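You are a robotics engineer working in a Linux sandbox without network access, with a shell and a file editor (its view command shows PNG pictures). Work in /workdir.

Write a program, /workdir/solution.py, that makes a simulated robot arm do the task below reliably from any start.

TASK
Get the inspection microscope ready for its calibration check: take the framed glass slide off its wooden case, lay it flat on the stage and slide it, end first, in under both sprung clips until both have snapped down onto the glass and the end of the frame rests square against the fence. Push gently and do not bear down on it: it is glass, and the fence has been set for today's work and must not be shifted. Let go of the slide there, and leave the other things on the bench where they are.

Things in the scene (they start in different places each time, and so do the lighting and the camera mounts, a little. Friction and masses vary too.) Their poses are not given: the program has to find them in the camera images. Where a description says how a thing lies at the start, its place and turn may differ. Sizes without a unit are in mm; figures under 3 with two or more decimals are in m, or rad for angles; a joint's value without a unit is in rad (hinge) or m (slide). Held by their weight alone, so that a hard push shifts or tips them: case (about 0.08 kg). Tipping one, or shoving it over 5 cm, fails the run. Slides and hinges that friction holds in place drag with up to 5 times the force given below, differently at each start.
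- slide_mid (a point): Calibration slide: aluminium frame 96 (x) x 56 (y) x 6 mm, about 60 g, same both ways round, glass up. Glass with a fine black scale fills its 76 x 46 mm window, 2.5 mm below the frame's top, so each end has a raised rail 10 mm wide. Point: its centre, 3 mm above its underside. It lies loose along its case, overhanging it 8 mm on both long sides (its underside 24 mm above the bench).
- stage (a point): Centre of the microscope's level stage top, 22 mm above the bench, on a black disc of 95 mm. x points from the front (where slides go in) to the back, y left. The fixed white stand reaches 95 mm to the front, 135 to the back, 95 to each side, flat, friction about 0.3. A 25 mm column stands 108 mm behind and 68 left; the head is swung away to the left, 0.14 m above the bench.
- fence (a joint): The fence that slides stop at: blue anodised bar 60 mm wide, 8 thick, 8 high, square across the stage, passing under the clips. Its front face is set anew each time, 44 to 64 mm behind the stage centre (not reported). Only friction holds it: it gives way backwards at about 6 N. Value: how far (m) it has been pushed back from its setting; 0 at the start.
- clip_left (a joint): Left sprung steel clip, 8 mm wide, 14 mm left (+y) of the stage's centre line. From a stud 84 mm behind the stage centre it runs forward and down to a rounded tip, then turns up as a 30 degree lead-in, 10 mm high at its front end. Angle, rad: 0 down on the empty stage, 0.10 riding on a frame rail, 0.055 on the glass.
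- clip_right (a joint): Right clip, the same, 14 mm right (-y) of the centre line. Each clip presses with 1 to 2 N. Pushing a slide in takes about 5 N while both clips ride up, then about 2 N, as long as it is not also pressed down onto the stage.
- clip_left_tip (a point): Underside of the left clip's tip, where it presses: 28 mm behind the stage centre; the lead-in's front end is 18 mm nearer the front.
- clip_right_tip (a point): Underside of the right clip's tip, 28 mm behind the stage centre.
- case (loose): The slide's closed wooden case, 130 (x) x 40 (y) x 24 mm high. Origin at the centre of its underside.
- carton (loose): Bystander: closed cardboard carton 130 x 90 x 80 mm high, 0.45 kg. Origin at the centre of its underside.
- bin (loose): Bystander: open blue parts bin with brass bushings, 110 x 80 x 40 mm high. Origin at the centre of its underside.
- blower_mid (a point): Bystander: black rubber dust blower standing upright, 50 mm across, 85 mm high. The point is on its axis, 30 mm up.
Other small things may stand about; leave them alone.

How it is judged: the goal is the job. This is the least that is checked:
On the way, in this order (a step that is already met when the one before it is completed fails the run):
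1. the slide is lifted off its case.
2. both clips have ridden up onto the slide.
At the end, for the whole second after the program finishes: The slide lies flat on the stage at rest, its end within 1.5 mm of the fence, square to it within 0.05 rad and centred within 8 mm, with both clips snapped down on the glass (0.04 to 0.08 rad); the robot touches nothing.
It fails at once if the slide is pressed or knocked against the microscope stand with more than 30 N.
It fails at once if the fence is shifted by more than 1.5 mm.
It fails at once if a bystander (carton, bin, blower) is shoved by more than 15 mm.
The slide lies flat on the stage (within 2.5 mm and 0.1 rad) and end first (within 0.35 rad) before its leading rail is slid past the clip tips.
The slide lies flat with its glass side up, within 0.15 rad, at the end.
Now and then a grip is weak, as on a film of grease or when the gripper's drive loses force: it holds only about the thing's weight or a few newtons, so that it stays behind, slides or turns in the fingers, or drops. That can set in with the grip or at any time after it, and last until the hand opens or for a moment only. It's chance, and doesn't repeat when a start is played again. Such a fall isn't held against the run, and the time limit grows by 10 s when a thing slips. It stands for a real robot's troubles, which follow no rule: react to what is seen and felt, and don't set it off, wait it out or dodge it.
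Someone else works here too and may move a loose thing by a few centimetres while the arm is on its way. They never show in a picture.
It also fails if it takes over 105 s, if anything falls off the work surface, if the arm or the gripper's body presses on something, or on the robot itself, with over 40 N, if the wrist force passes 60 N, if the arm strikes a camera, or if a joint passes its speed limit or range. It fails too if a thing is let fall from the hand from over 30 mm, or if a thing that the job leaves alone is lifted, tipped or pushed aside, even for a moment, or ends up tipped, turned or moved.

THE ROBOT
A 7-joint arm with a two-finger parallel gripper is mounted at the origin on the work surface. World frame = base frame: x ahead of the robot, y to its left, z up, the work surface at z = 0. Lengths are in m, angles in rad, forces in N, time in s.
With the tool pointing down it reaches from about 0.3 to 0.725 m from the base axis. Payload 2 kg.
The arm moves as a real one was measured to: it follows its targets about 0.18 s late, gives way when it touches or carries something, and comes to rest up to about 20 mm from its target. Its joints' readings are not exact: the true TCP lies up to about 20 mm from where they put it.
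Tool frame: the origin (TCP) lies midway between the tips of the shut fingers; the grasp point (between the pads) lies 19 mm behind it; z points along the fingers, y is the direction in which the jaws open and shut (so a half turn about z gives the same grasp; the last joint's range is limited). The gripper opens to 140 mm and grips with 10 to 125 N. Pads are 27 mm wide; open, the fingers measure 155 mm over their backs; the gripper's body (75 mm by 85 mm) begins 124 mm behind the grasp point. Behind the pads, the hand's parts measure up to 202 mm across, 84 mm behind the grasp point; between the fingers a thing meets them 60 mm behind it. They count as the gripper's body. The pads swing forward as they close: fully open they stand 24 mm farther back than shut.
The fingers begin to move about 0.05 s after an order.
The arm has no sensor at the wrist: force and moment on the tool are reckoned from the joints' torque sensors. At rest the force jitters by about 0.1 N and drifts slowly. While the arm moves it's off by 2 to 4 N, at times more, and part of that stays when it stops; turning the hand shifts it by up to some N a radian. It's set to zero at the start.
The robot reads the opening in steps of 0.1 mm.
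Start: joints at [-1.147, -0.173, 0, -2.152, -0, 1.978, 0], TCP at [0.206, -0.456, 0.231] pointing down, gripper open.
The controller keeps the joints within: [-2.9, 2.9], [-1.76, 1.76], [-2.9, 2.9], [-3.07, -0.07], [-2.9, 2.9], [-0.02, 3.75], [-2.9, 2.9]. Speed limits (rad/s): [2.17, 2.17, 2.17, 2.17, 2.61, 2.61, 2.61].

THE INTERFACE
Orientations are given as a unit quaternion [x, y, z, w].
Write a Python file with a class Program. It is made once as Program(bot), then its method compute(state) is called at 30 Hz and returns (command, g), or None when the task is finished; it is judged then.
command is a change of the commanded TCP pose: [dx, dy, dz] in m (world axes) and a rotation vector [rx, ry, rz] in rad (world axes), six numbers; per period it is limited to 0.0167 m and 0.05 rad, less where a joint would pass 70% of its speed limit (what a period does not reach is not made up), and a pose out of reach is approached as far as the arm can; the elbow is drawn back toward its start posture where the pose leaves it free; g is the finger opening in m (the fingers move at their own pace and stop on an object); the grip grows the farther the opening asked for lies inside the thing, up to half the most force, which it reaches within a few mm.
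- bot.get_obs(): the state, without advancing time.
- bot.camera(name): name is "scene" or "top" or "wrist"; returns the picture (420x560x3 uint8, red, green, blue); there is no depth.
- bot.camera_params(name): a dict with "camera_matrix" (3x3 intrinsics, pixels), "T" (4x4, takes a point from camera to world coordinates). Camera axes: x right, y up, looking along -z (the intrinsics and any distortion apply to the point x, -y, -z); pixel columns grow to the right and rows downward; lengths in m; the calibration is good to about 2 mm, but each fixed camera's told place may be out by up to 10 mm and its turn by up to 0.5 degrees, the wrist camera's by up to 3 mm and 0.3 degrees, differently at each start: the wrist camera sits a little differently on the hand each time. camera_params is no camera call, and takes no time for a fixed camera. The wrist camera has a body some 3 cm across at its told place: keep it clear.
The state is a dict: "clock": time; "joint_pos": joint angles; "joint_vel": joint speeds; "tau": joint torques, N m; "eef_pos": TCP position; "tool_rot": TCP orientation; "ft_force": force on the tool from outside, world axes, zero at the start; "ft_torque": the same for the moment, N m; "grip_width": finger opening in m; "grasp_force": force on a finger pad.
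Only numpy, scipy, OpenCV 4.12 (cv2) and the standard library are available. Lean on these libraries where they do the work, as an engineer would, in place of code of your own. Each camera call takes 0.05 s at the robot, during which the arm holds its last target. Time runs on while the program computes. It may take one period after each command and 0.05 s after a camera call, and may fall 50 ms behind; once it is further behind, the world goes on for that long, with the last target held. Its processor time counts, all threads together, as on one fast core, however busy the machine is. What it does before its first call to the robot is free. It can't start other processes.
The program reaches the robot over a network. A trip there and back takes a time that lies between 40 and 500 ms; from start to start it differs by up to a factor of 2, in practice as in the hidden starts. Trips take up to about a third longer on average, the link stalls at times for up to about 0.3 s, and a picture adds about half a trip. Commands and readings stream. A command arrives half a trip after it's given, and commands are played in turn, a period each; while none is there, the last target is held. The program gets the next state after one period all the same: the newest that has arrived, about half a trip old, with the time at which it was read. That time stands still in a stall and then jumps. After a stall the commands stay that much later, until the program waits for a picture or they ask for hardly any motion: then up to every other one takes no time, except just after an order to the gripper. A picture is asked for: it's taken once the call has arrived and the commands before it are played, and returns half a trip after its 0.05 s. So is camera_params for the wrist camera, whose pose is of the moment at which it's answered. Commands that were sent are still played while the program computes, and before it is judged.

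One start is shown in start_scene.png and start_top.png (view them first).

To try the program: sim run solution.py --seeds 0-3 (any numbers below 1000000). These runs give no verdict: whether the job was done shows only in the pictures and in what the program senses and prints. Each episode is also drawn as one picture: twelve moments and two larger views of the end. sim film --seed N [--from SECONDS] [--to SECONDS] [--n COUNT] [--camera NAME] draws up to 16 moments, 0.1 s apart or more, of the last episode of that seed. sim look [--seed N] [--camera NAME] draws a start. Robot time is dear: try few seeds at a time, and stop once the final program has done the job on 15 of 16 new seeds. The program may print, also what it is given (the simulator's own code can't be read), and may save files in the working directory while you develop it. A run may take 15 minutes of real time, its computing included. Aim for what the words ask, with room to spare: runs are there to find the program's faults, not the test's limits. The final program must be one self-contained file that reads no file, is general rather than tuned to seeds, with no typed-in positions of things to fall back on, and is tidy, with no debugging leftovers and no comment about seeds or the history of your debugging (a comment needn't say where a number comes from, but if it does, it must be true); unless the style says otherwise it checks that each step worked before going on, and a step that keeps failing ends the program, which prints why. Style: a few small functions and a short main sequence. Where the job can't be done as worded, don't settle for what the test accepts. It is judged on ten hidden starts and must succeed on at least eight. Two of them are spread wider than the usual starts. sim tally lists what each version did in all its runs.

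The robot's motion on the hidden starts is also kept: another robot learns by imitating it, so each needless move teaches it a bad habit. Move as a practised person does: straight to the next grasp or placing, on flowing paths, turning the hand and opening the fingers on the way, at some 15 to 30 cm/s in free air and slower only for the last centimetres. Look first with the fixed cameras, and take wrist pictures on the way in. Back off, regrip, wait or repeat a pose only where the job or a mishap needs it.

View /workdir/start_scene.png

View /workdir/start_top.png

```bash
cd /workdir; ls -la; sim --help; sim run --help; sim look --help; sim film --help; nproc; python3 -c "import cv2,scipy,numpy;print(cv2.__version__,scipy.__version__,numpy.__version__)"
```

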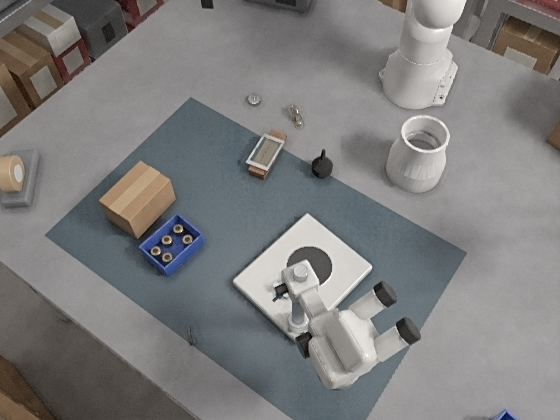

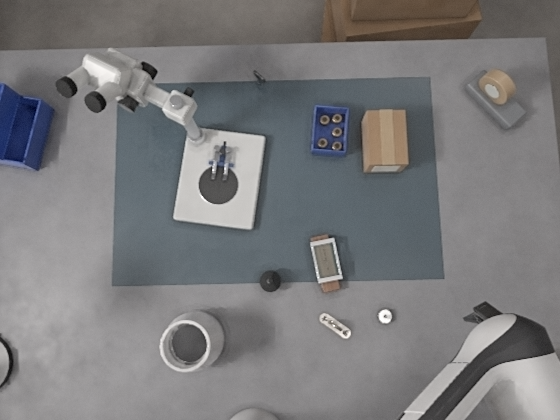

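```text
total 600
drwxr-xr-x  3 agent agent   4096 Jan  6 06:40 .
drwxr-xr-x 23 root  root    4096 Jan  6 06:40 ..
drwxr-xr-x  2 agent agent   4096 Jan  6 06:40 pics
-rw-r--r--  1 agent agent 320667 Jan  1  1970 start_scene.png
-rw-r--r--  1 agent agent 277875 Jan  1  1970 start_top.png
usage: sim [-h] {run,look,film,tally} ...

positional arguments:
  {run,look,film,tally}

options:
  -h, --help            show this help message and exit
usage: sim run [-h] [--seeds SEEDS] [--film] program

positional arguments:
  program

options:
  -h, --help     show this help message and exit
  --seeds SEEDS
  --film
usage: sim look [-h] [--seed SEED] [--camera CAMERA]

options:
  -h, --help       show this help message and exit
  --seed SEED
  --camera CAMERA
usage: sim film [-h] [--seed SEED] [--from START] [--to STOP] [--n N]
                [--camera CAMERA]

options:
  -h, --help       show this help message and exit
  --seed SEED
  --from START
  --to STOP
  --n N
  --camera CAMERA
4
4.12.0 1.16.1 2.3.5
```

```bash
cd /workdir; for s in 0 1 2; do sim look --seed $s; done; sim look --seed 0 --camera wrist;  sim look --seed 0 --camera top; ls -la pics; sim tally
```

```text
picture: /workdir/pics/look_1.png
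picture: /workdir/pics/look_2.png
picture: /workdir/pics/look_3.png
picture: /workdir/pics/look_4.png
picture: /workdir/pics/look_5.png
total 1524
drwxr-xr-x 2 agent agent   4096 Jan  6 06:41 .
drwxr-xr-x 3 agent agent   4096 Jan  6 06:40 ..
-rw-r--r-- 1 agent agent 315414 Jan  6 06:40 look_1.png
-rw-r--r-- 1 agent agent 318407 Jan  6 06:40 look_2.png
-rw-r--r-- 1 agent agent 319727 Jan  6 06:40 look_3.png
-rw-r--r-- 1 agent agent 300965 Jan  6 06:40 look_4.png
-rw-r--r-- 1 agent agent 283460 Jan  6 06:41 look_5.png
no runs yet
```

```bash
cd /workdir; for s in 1 2 3 4 5 6 7 8; do sim look --seed $s --camera top; done; python3 -c "
import cv2,numpy as np
im=[cv2.imread(f'pics/look_{i}.png') for i in range(1,14)]
print([i.shape for i in im])
cv2.imwrite('m1.png',np.vstack([np.hstack(im[0:2]),np.hstack(im[2:4])]))
cv2.imwrite('m2.png',np.vstack([np.hstack(im[4:7]),np.hstack(im[7:10]),np.hstack(im[10:13])]))
"
```

View /workdir/m1.png

View /workdir/m2.png

```text
picture: /workdir/pics/look_6.png
picture: /workdir/pics/look_7.png
picture: /workdir/pics/look_8.png
picture: /workdir/pics/look_9.png
picture: /workdir/pics/look_10.png
picture: /workdir/pics/look_11.png
picture: /workdir/pics/look_12.png
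picture: /workdir/pics/look_13.png
[(420, 560, 3), (420, 560, 3), (420, 560, 3), (420, 560, 3), (420, 560, 3), (420, 560, 3), (420, 560, 3), (420, 560, 3), (420, 560, 3), (420, 560, 3), (420, 560, 3), (420, 560, 3), (420, 560, 3)]
```

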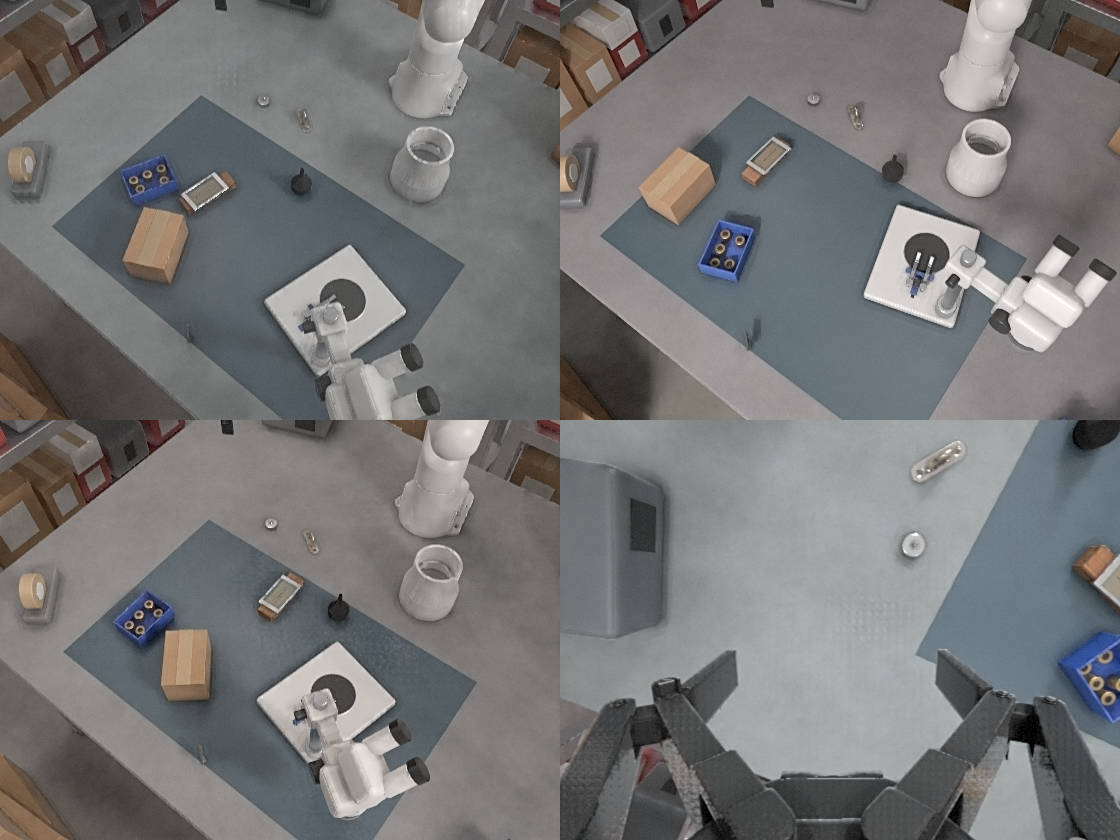

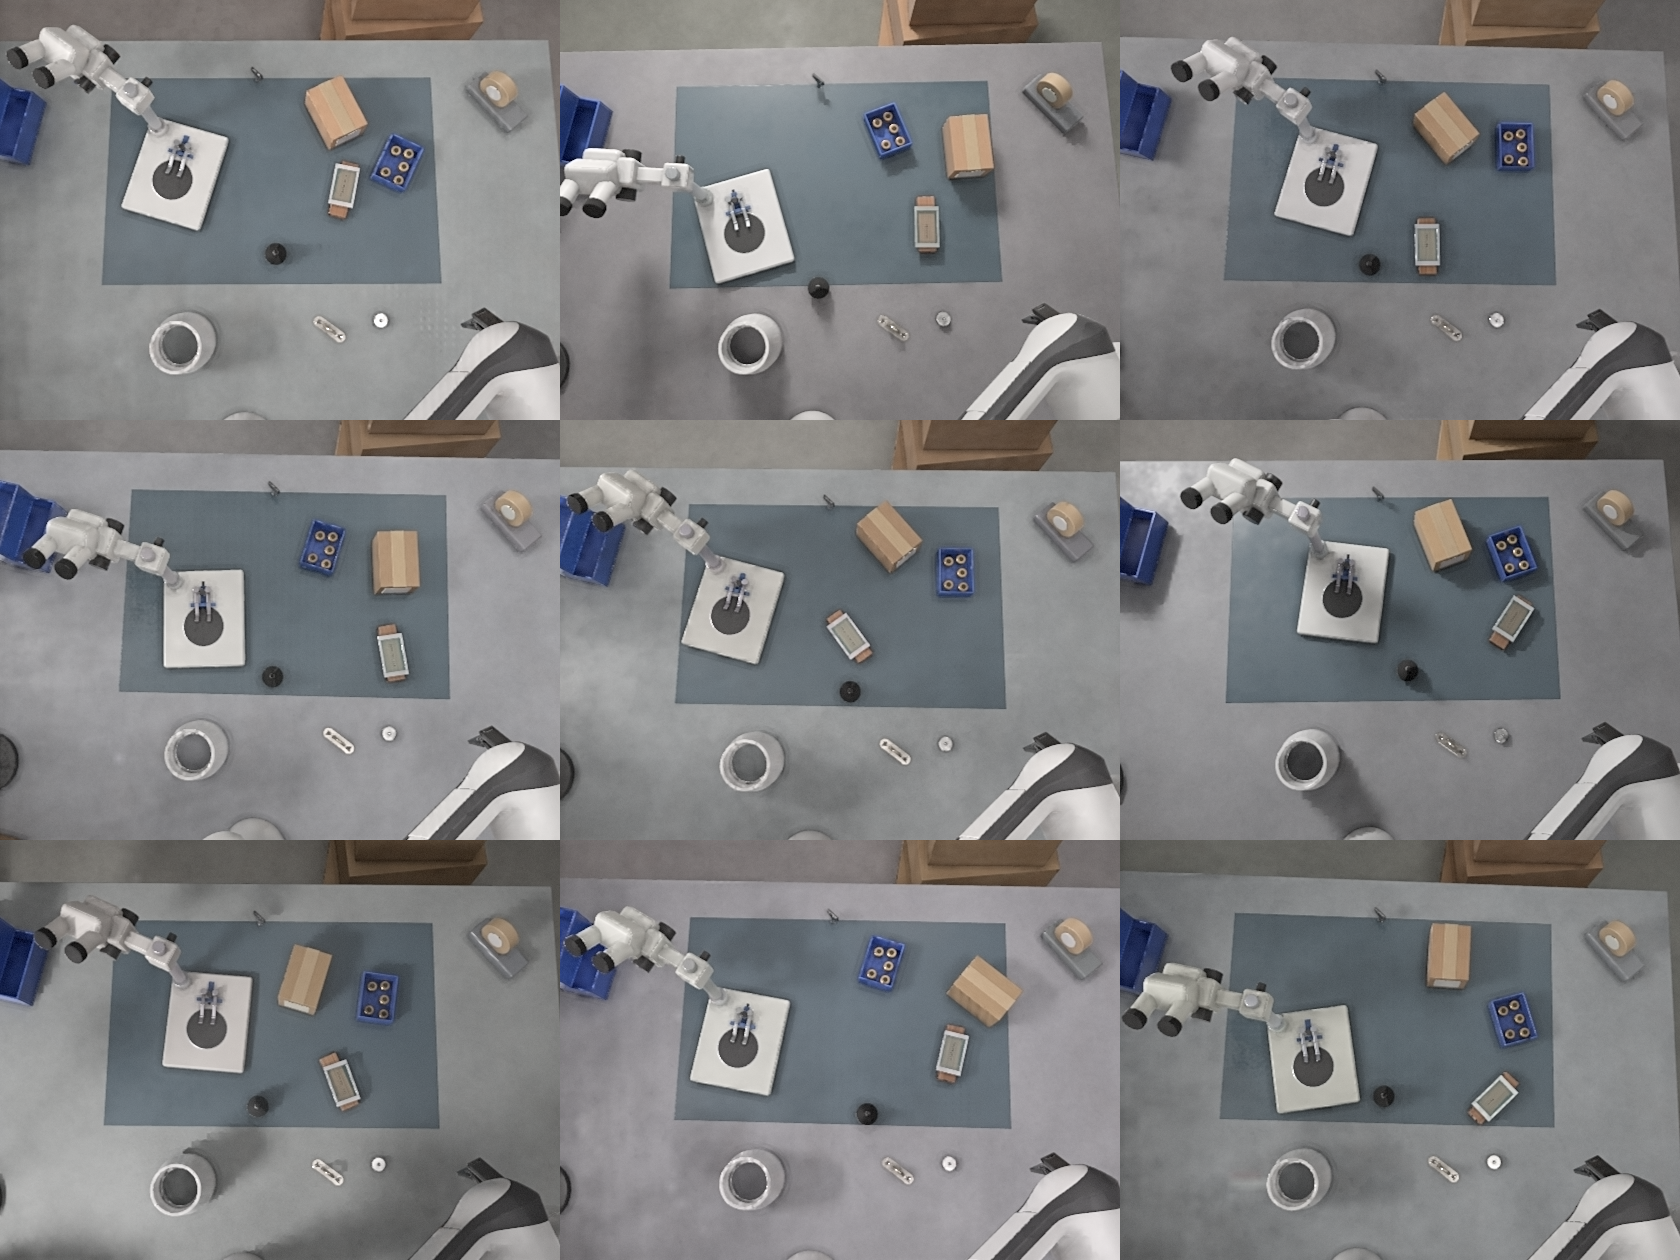

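```bash
cd /workdir; mkdir -p dev data; cat > dev/p0.py <<'E'
import numpy as np, pickle, time
np.set_printoptions(precision=4,suppress=True)
class Program:
    def __init__(s,bot):
        s.bot=bot
    def compute(s,st):
        b=s.bot; d={'st':st}
        for c in('top','scene','wrist'):
            d[c]=b.camera(c); d[c+'_p']=b.camera_params(c); print(c,d[c+'_p'],b.get_obs()['clock'])
        print(st)
        pickle.dump(d,open(f'/workdir/data/p0_{time.time():.2f}.pkl','wb'))
        return None
E
sim run dev/p0.py --seeds 0-1; ls data
```

```text
seed 0: ran (2.79 s)
  peaks (forces smoothed over 0.04 s; joint_speed as a share of its limit): {'wrist_N': 0.07, 'joint_speed': 0.0}
  printed:
    top {'camera_matrix': array([[508.2172,   0.    , 280.0547],
           [  0.    , 508.2172, 209.7537],
           [  0.    ,   0.    ,   1.    ]]), 'T': array([[-0.0102,  0.988 , -0.1543,  0.3446],
           [-0.9999, -0.0098,  0.0031, -0.0761],
           [ 0.0015,  0.1543,  0.988 ,  1.182 ],
           [ 0.    ,  0.    ,  0.    ,  1.    ]])} 0.2667
    scene {'camera_matrix': array([[564.9119,   0.    , 278.5212],
           [  0.    , 564.9119, 207.2262],
           [  0.    ,   0.    ,   1.    ]]), 'T': array([[-0.6191, -0.6737,  0.4035,  1.0076],
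           [ 0.7852, -0.5378,  0.3069,  0.3246],
           [ 0.0103,  0.5068,  0.862 ,  1.1319],
           [ 0.    ,  0.    ,  0.    ,  1.    ]])} 0.7167
    wrist {'camera_matrix': array([[296.4974,   0.    , 280.918 ],
           [  0.    , 296.4974, 206.6009],
           [  0.    ,   0.    ,   1.    ]]), 'T': array([[ 0.9119, -0.4013, -0.0861,  0.1795],
           [ 0.4104,  0.8918,  0.1903, -0.39  ],
           [ 0.0004, -0.2088,  0.978 ,  0.454 ],
           [ 0.    ,  0.    ,  0.    ,  1.    ]])} 1.35
    {'clock': 0.0, 'joint_pos': array([-1.147 , -0.1679,  0.    , -2.1511, -0.    ,  1.9785,  0.    ]), 'joint_vel': array([-0.0034, -0.0008, -0.0031,  0.0008,  0.0021,  0.0051,  0.0003]), 'tau': array([ -0.0038, -26.4586,  -0.2029,  24.2466,   0.6531,   2.6299,
            -0.0275]), 'eef_pos': array([ 0.2055, -0.4555,  0.2287]), 'tool_rot': array([ 0.84  , -0.5426, -0.002 , -0.0013]), 'ft_force': array([0., 0., 0.]), 'ft_torque': array([-0.0014, -0.0009, -0.0021]), 'grasp_force': 0.0, 'grip_width': 0.139932}
seed 1: ran (2.42 s)
  peaks (forces smoothed over 0.04 s; joint_speed as a share of its limit): {'wrist_N': 0.06, 'joint_speed': 0.0}
  printed:
    top {'camera_matrix': array([[508.2172,   0.    , 280.0547],
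           [  0.    , 508.2172, 209.7537],
           [  0.    ,   0.    ,   1.    ]]), 'T': array([[-0.0198,  0.9864, -0.1633,  0.3222],
           [-0.9998, -0.0206, -0.0034, -0.064 ],
           [-0.0067,  0.1632,  0.9866,  1.1999],
           [ 0.    ,  0.    ,  0.    ,  1.    ]])} 0.2083
    scene {'camera_matrix': array([[564.9119,   0.    , 278.5212],
           [  0.    , 564.9119, 207.2262],
           [  0.    ,   0.    ,   1.    ]]), 'T': array([[-0.5878, -0.6963,  0.412 ,  1.0121],
           [ 0.809 , -0.5096,  0.2929,  0.3043],
           [ 0.006 ,  0.5054,  0.8629,  1.0897],
           [ 0.    ,  0.    ,  0.    ,  1.    ]])} 0.5333
    wrist {'camera_matrix': array([[296.4974,   0.    , 280.918 ],
           [  0.    , 296.4974, 206.6009],
           [  0.    ,   0.    ,   1.    ]]), 'T': array([[ 0.9119, -0.4013, -0.0861,  0.1795],
           [ 0.4104,  0.8918,  0.1903, -0.39  ],
           [ 0.0004, -0.2088,  0.978 ,  0.454 ],
           [ 0.    ,  0.    ,  0.    ,  1.    ]])} 1.0417
    {'clock': 0.0, 'joint_pos': array([-1.147 , -0.1679,  0.    , -2.1511,  0.    ,  1.9785, -0.    ]), 'joint_vel': array([-0.0029,  0.0005,  0.0035,  0.0038,  0.0026,  0.0024,  0.0013]), 'tau': array([ -0.0031, -26.4534,  -0.2004,  24.2528,   0.6577,   2.6319,
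            -0.0276]), 'eef_pos': array([ 0.2055, -0.4555,  0.2287]), 'tool_rot': array([ 0.84  , -0.5426, -0.002 , -0.0013]), 'ft_force': array([0., 0., 0.]), 'ft_torque': array([ 0.0021, -0.0047,  0.0014]), 'grasp_force': 0.0, 'grip_width': 0.139932}
2 run
p0_1799217733.13.pkl
p0_1799217734.28.pkl
```

```bash
cd /workdir; cat > dev/a0.py <<'E'
import numpy as np,pickle,glob,cv2
from scipy.spatial.transform import Rotation as R
np.set_printoptions(precision=5,suppress=True)
ims=[]
for f in sorted(glob.glob('data/p0*')):
    d=pickle.load(open(f,'rb')); st=d['st']
    H=np.eye(4);H[:3,:3]=R.from_quat(st['tool_rot']).as_matrix();H[:3,3]=st['eef_pos']
    print(H);print(np.linalg.inv(H)@d['wrist_p']['T'])
    ims.append(np.hstack([cv2.resize(d['top'][90:300,100:440],None,fx=3,fy=3,interpolation=cv2.INTER_CUBIC),cv2.resize(d['wrist'],None,fx=1.5,fy=1.5)]))
cv2.imwrite('m1.png',np.vstack(ims)[...,::-1])
E
python3 dev/a0.py
```

View /workdir/m1.png

```text
[[ 0.41122 -0.91153 -0.00195  0.20551]
 [-0.91152 -0.41123  0.00432 -0.45554]
 [-0.00474 -0.      -0.99999  0.22871]
 [ 0.       0.       0.       1.     ]]
[[ 0.0009  -0.97695 -0.21345 -0.07145]
 [-1.      -0.00096  0.0002  -0.00325]
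 [-0.0004   0.21345 -0.97695 -0.22499]
 [ 0.       0.       0.       1.     ]]
[[ 0.41122 -0.91154 -0.00195  0.20551]
 [-0.91153 -0.41122  0.00432 -0.45554]
 [-0.00474  0.      -0.99999  0.22871]
 [ 0.       0.       0.       1.     ]]
[[ 0.00089 -0.97695 -0.21346 -0.07145]
 [-1.      -0.00096  0.0002  -0.00325]
 [-0.0004   0.21346 -0.97695 -0.22498]
 [ 0.       0.       0.       1.     ]]
```

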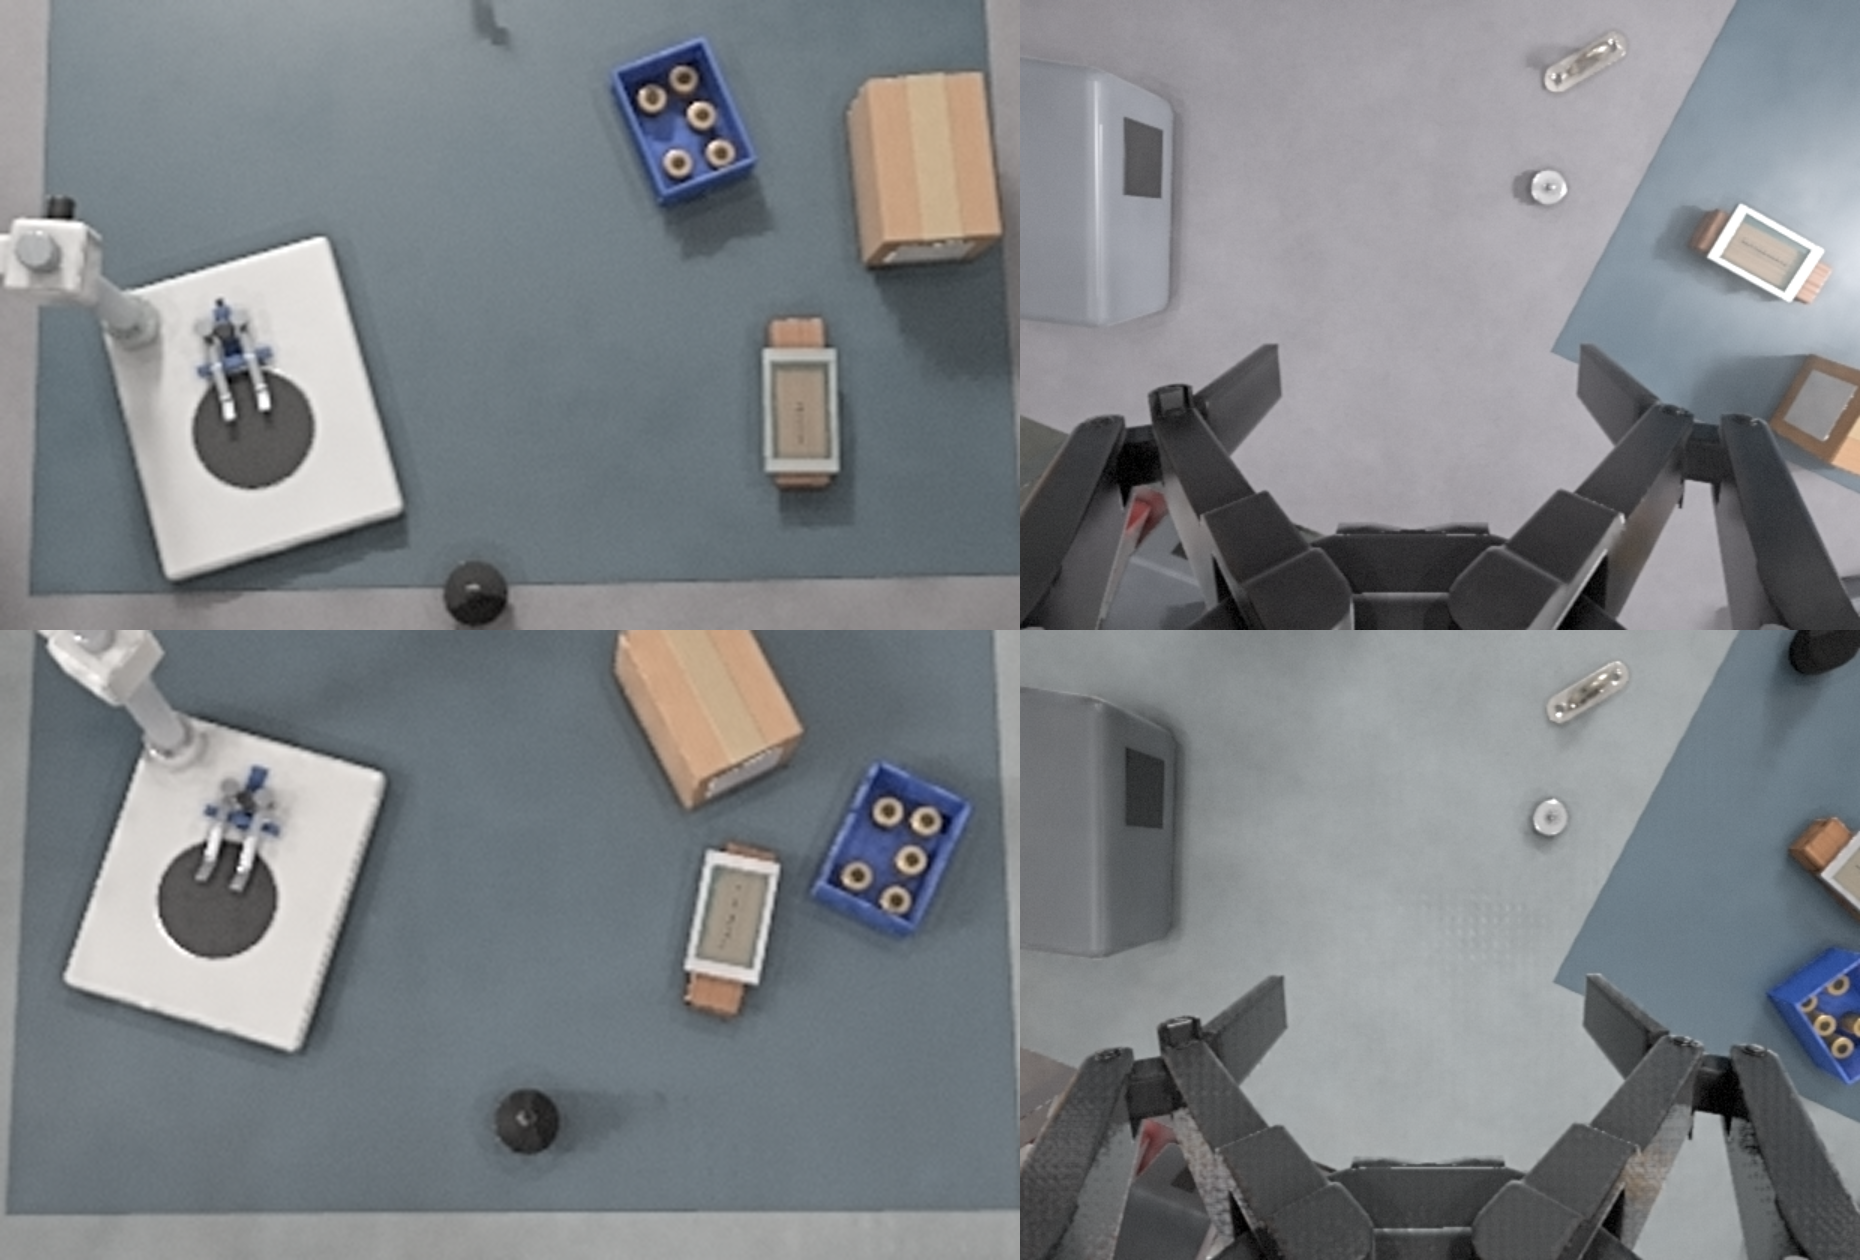

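```bash
cd /workdir; cat > dev/coarse.py <<'E'
import numpy as np, cv2
from scipy.spatial.transform import Rotation as Rot
FLIP=np.diag([1.,-1,-1,1])
def plan_view(img,K,T,z,lo,hi,res):
    P=K@np.linalg.inv(T@FLIP)[:3]
    H=P@np.array([[res,0,lo[0]],[0,res,lo[1]],[0,0,z],[0,0,1]])
    size=tuple(int(round((hi[i]-lo[i])/res)) for i in(0,1))
    return cv2.warpPerspective(img,H,size,flags=cv2.INTER_LINEAR|cv2.WARP_INVERSE_MAP,borderMode=cv2.BORDER_REPLICATE)
def grid(half,res,yaw):
    n=int(half/res);a=np.arange(-n,n+1)*res;X,Y=np.meshgrid(a,a)
    return X*np.cos(yaw)+Y*np.sin(yaw),-X*np.sin(yaw)+Y*np.cos(yaw)
def box(x,y,hx,hy,res): return np.clip((hx-abs(x))/res+.5,0,1)*np.clip((hy-abs(y))/res+.5,0,1)
def find_slide(img,K,T):
    res=.0025;lo=(.22,-.55);g=plan_view(img,K,T,.03,lo,(.8,.4),res).min(2).astype(np.float32)
    best=(-1e9,)
    for yaw in np.arange(-np.pi/2,np.pi/2,np.pi/36):
        x,y=grid(.065,res,yaw)
        o=box(x,y,.048,.028,res);i=box(x,y,.038,.023,res);f=o-i;out=box(x,y,.053,.033,res)-o;inn=i-box(x,y,.033,.018,res)
        s=np.minimum(cv2.filter2D(g,-1,f/f.sum()-out/out.sum()),cv2.filter2D(g,-1,f/f.sum()-inn/inn.sum()))
        _,v,_,l=cv2.minMaxLoc(s)
        if v>best[0]:best=(v,lo[0]+l[0]*res,lo[1]+l[1]*res,yaw)
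    return best
def find_stage(img,K,T):
    res=.0025;lo=(.22,-.55);g=plan_view(img,K,T,.022,lo,(.8,.45),res).min(2).astype(np.float32)
    x,y=grid(.085,res,0);r=np.hypot(x,y);d=(r<.045)*1.;w=((r>.052)&(r<.085))*1.
    _,v,_,l=cv2.minMaxLoc(cv2.filter2D(g,-1,w/w.sum()-d/d.sum()))
    best=(-1e9,)
    for yaw in np.arange(-np.pi,np.pi,.02):
        x,y=grid(.18,res,yaw);o=box(x-.02,y,.115,.095,res);a=o-box(x-.02,y,.105,.085,res);b=box(x-.02,y,.125,.105,res)-o
        p=cv2.getRectSubPix(g,x.shape,l)
        s=(p*(a/a.sum()-b/b.sum())).sum()
        if s>best[0]:best=(s,lo[0]+l[0]*res,lo[1]+l[1]*res,yaw)
    return best
if __name__=='__main__':
    import pickle,glob,time
    for f in sorted(glob.glob('data/p0*')):
        d=pickle.load(open(f,'rb'));p=d['top_p'];t=time.process_time()
        print(find_slide(d['top'],p['camera_matrix'],p['T']),time.process_time()-t,find_stage(d['top'],p['camera_matrix'],p['T']))
    for i in range(5,14):
        im=cv2.imread(f'pics/look_{i}.png')[...,::-1].copy()
        print(np.round(find_slide(im,p['camera_matrix'],p['T']),3),np.round(find_stage(im,p['camera_matrix'],p['T']),3))
E
python3 dev/coarse.py
cat dev/coarse.py | sed '/^if __name__/,$d' > dev/p1.py; cat >> dev/p1.py <<'E'
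import pickle,time
def down(yaw): return Rot.from_euler('z',yaw)*Rot.from_euler('x',np.pi)
class Program:
    def __init__(s,bot):
        s.bot=bot;s.log=[];s.pics=[];s.gen=s.main();s.g=.14
    def compute(s,st):
        s.st=st
        try: c=next(s.gen)
        except StopIteration:
            pickle.dump((s.log,s.pics),open(f'/workdir/data/p1.pkl','wb'));return None
        s.log.append((st,s.p.copy(),s.R.as_quat(),s.g))
        return c,s.g
    def to(s,p,R):
        c=np.r_[p-s.p,(R*s.R.inv()).as_rotvec()];s.p=p;s.R=R;return c
    def move(s,p,R,T):
        p=np.array(p,float);p0,R0=s.p,s.R;n=int(T*30);rv=(R*R0.inv()).as_rotvec()
        for i in range(1,n+1):
            u=i/n;u=u*u*(3-2*u)
            yield s.to(p0+(p-p0)*u,Rot.from_rotvec(rv*u)*R0)
    def wait(s,T):
        for i in range(int(T*30)): yield np.zeros(6)
    def pic(s,n='wrist'):
        a=s.bot.get_obs();im=s.bot.camera(n);b=s.bot.get_obs();s.pics.append((n,im,a,b,len(s.log)));return im
    def main(s):
        s.p=s.st['eef_pos'].copy();s.R=Rot.from_quat(s.st['tool_rot'])
        im=s.pic('top');p=s.bot.camera_params('top');s.pic()
        a=find_slide(im,p['camera_matrix'],p['T']);b=find_stage(im,p['camera_matrix'],p['T']);print(a,b)
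        yield from s.move([a[1],a[2],.14],down(a[3]),2.);s.pic();s.g=.08
        yield from s.wait(.7);s.pic()
        yield from s.move([a[1],a[2],.07],down(a[3]),.7);s.pic()
        yield from s.wait(.7);s.pic()
        s.g=.056
        yield from s.move([a[1],a[2],.14],down(a[3]),.7)
        ex=np.array([np.cos(b[3]),np.sin(b[3]),0]);c=np.array([b[1],b[2],0]);Z=np.array([0,0,1.])
        yield from s.move(c-.05*ex+.14*Z,down(b[3]),2.);s.pic()
        yield from s.wait(.7);s.pic()
        yield from s.move(c-.05*ex+.06*Z,down(b[3]),1.)
        yield from s.wait(.7);s.pic()
        # slow free slide
        for i in range(90): yield s.to(s.p+ex*.0004,s.R)
        for i in range(90): yield s.to(s.p+ex*.0001,s.R)
        yield from s.wait(.5);s.pic()
        yield from s.move(c-.05*ex+.06*Z,down(b[3]),1.)
        yield from s.wait(.5)
        for i in range(250):
            if i==30:f0=s.st['ft_force'][2]
            if i>30 and s.st['ft_force'][2]-f0>8:break
            yield s.to(s.p-Z*.0004,s.R)
        yield from s.wait(.6);s.pic();s.pic('scene')
        for i in range(50): yield s.to(s.p+Z*.0004,s.R)
        yield from s.wait(.5)
E
sim run dev/p1.py --seeds 1
```

```text
(40.24584197998047, 0.47250000000000003, -0.26000000000000006, np.float64(-1.7763568394002505e-15)) 0.4649831379999998 (np.float64(96.88395905359378), 0.4675, 0.16499999999999992, np.float64(0.2784073464102099))
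(57.1588249206543, 0.58, -0.22750000000000004, np.float64(-0.17453292519943453)) 0.5067024840000001 (np.float64(99.99690193703996), 0.6, 0.1725, np.float64(-0.3015926535897906))
[57.066  0.58  -0.228 -0.175] [99.963  0.6    0.172 -0.302]
[33.374  0.485 -0.278 -0.   ] [78.583  0.475  0.14   0.278]
[26.473  0.445 -0.14  -0.   ] [85.546  0.582  0.097 -0.282]
[38.884  0.465 -0.335  0.175] [8.3994e+01 5.3800e-01 9.7000e-02 1.8000e-02]
[33.536  0.51  -0.098  0.611] [55.9    0.562  0.175 -0.282]
[50.831  0.55  -0.34  -0.611] [ 8.3892e+01  6.0200e-01  5.5000e-02 -1.2200e-01]
[59.147  0.448 -0.218  0.349] [80.532  0.578  0.09  -0.102]
[43.674  0.515 -0.338 -0.262] [87.877  0.532  0.157 -0.202]
[51.388  0.412 -0.293 -0.873] [82.962  0.49   0.12   0.138]
seed 1: ran (29.66 s, 0.31 s of it while the program computed)
  peaks (forces smoothed over 0.04 s; joint_speed as a share of its limit): {'wrist_N': 12.18, 'joint_speed': 0.19}
  printed:
    (40.24584197998047, 0.47250000000000003, -0.26000000000000006, np.float64(-1.7763568394002505e-15)) (np.float64(96.88395905359378), 0.4675, 0.16499999999999992, np.float64(0.2784073464102099))
seed 1 drawn, picture: /workdir/pics/film_3_1.png
1 run
```

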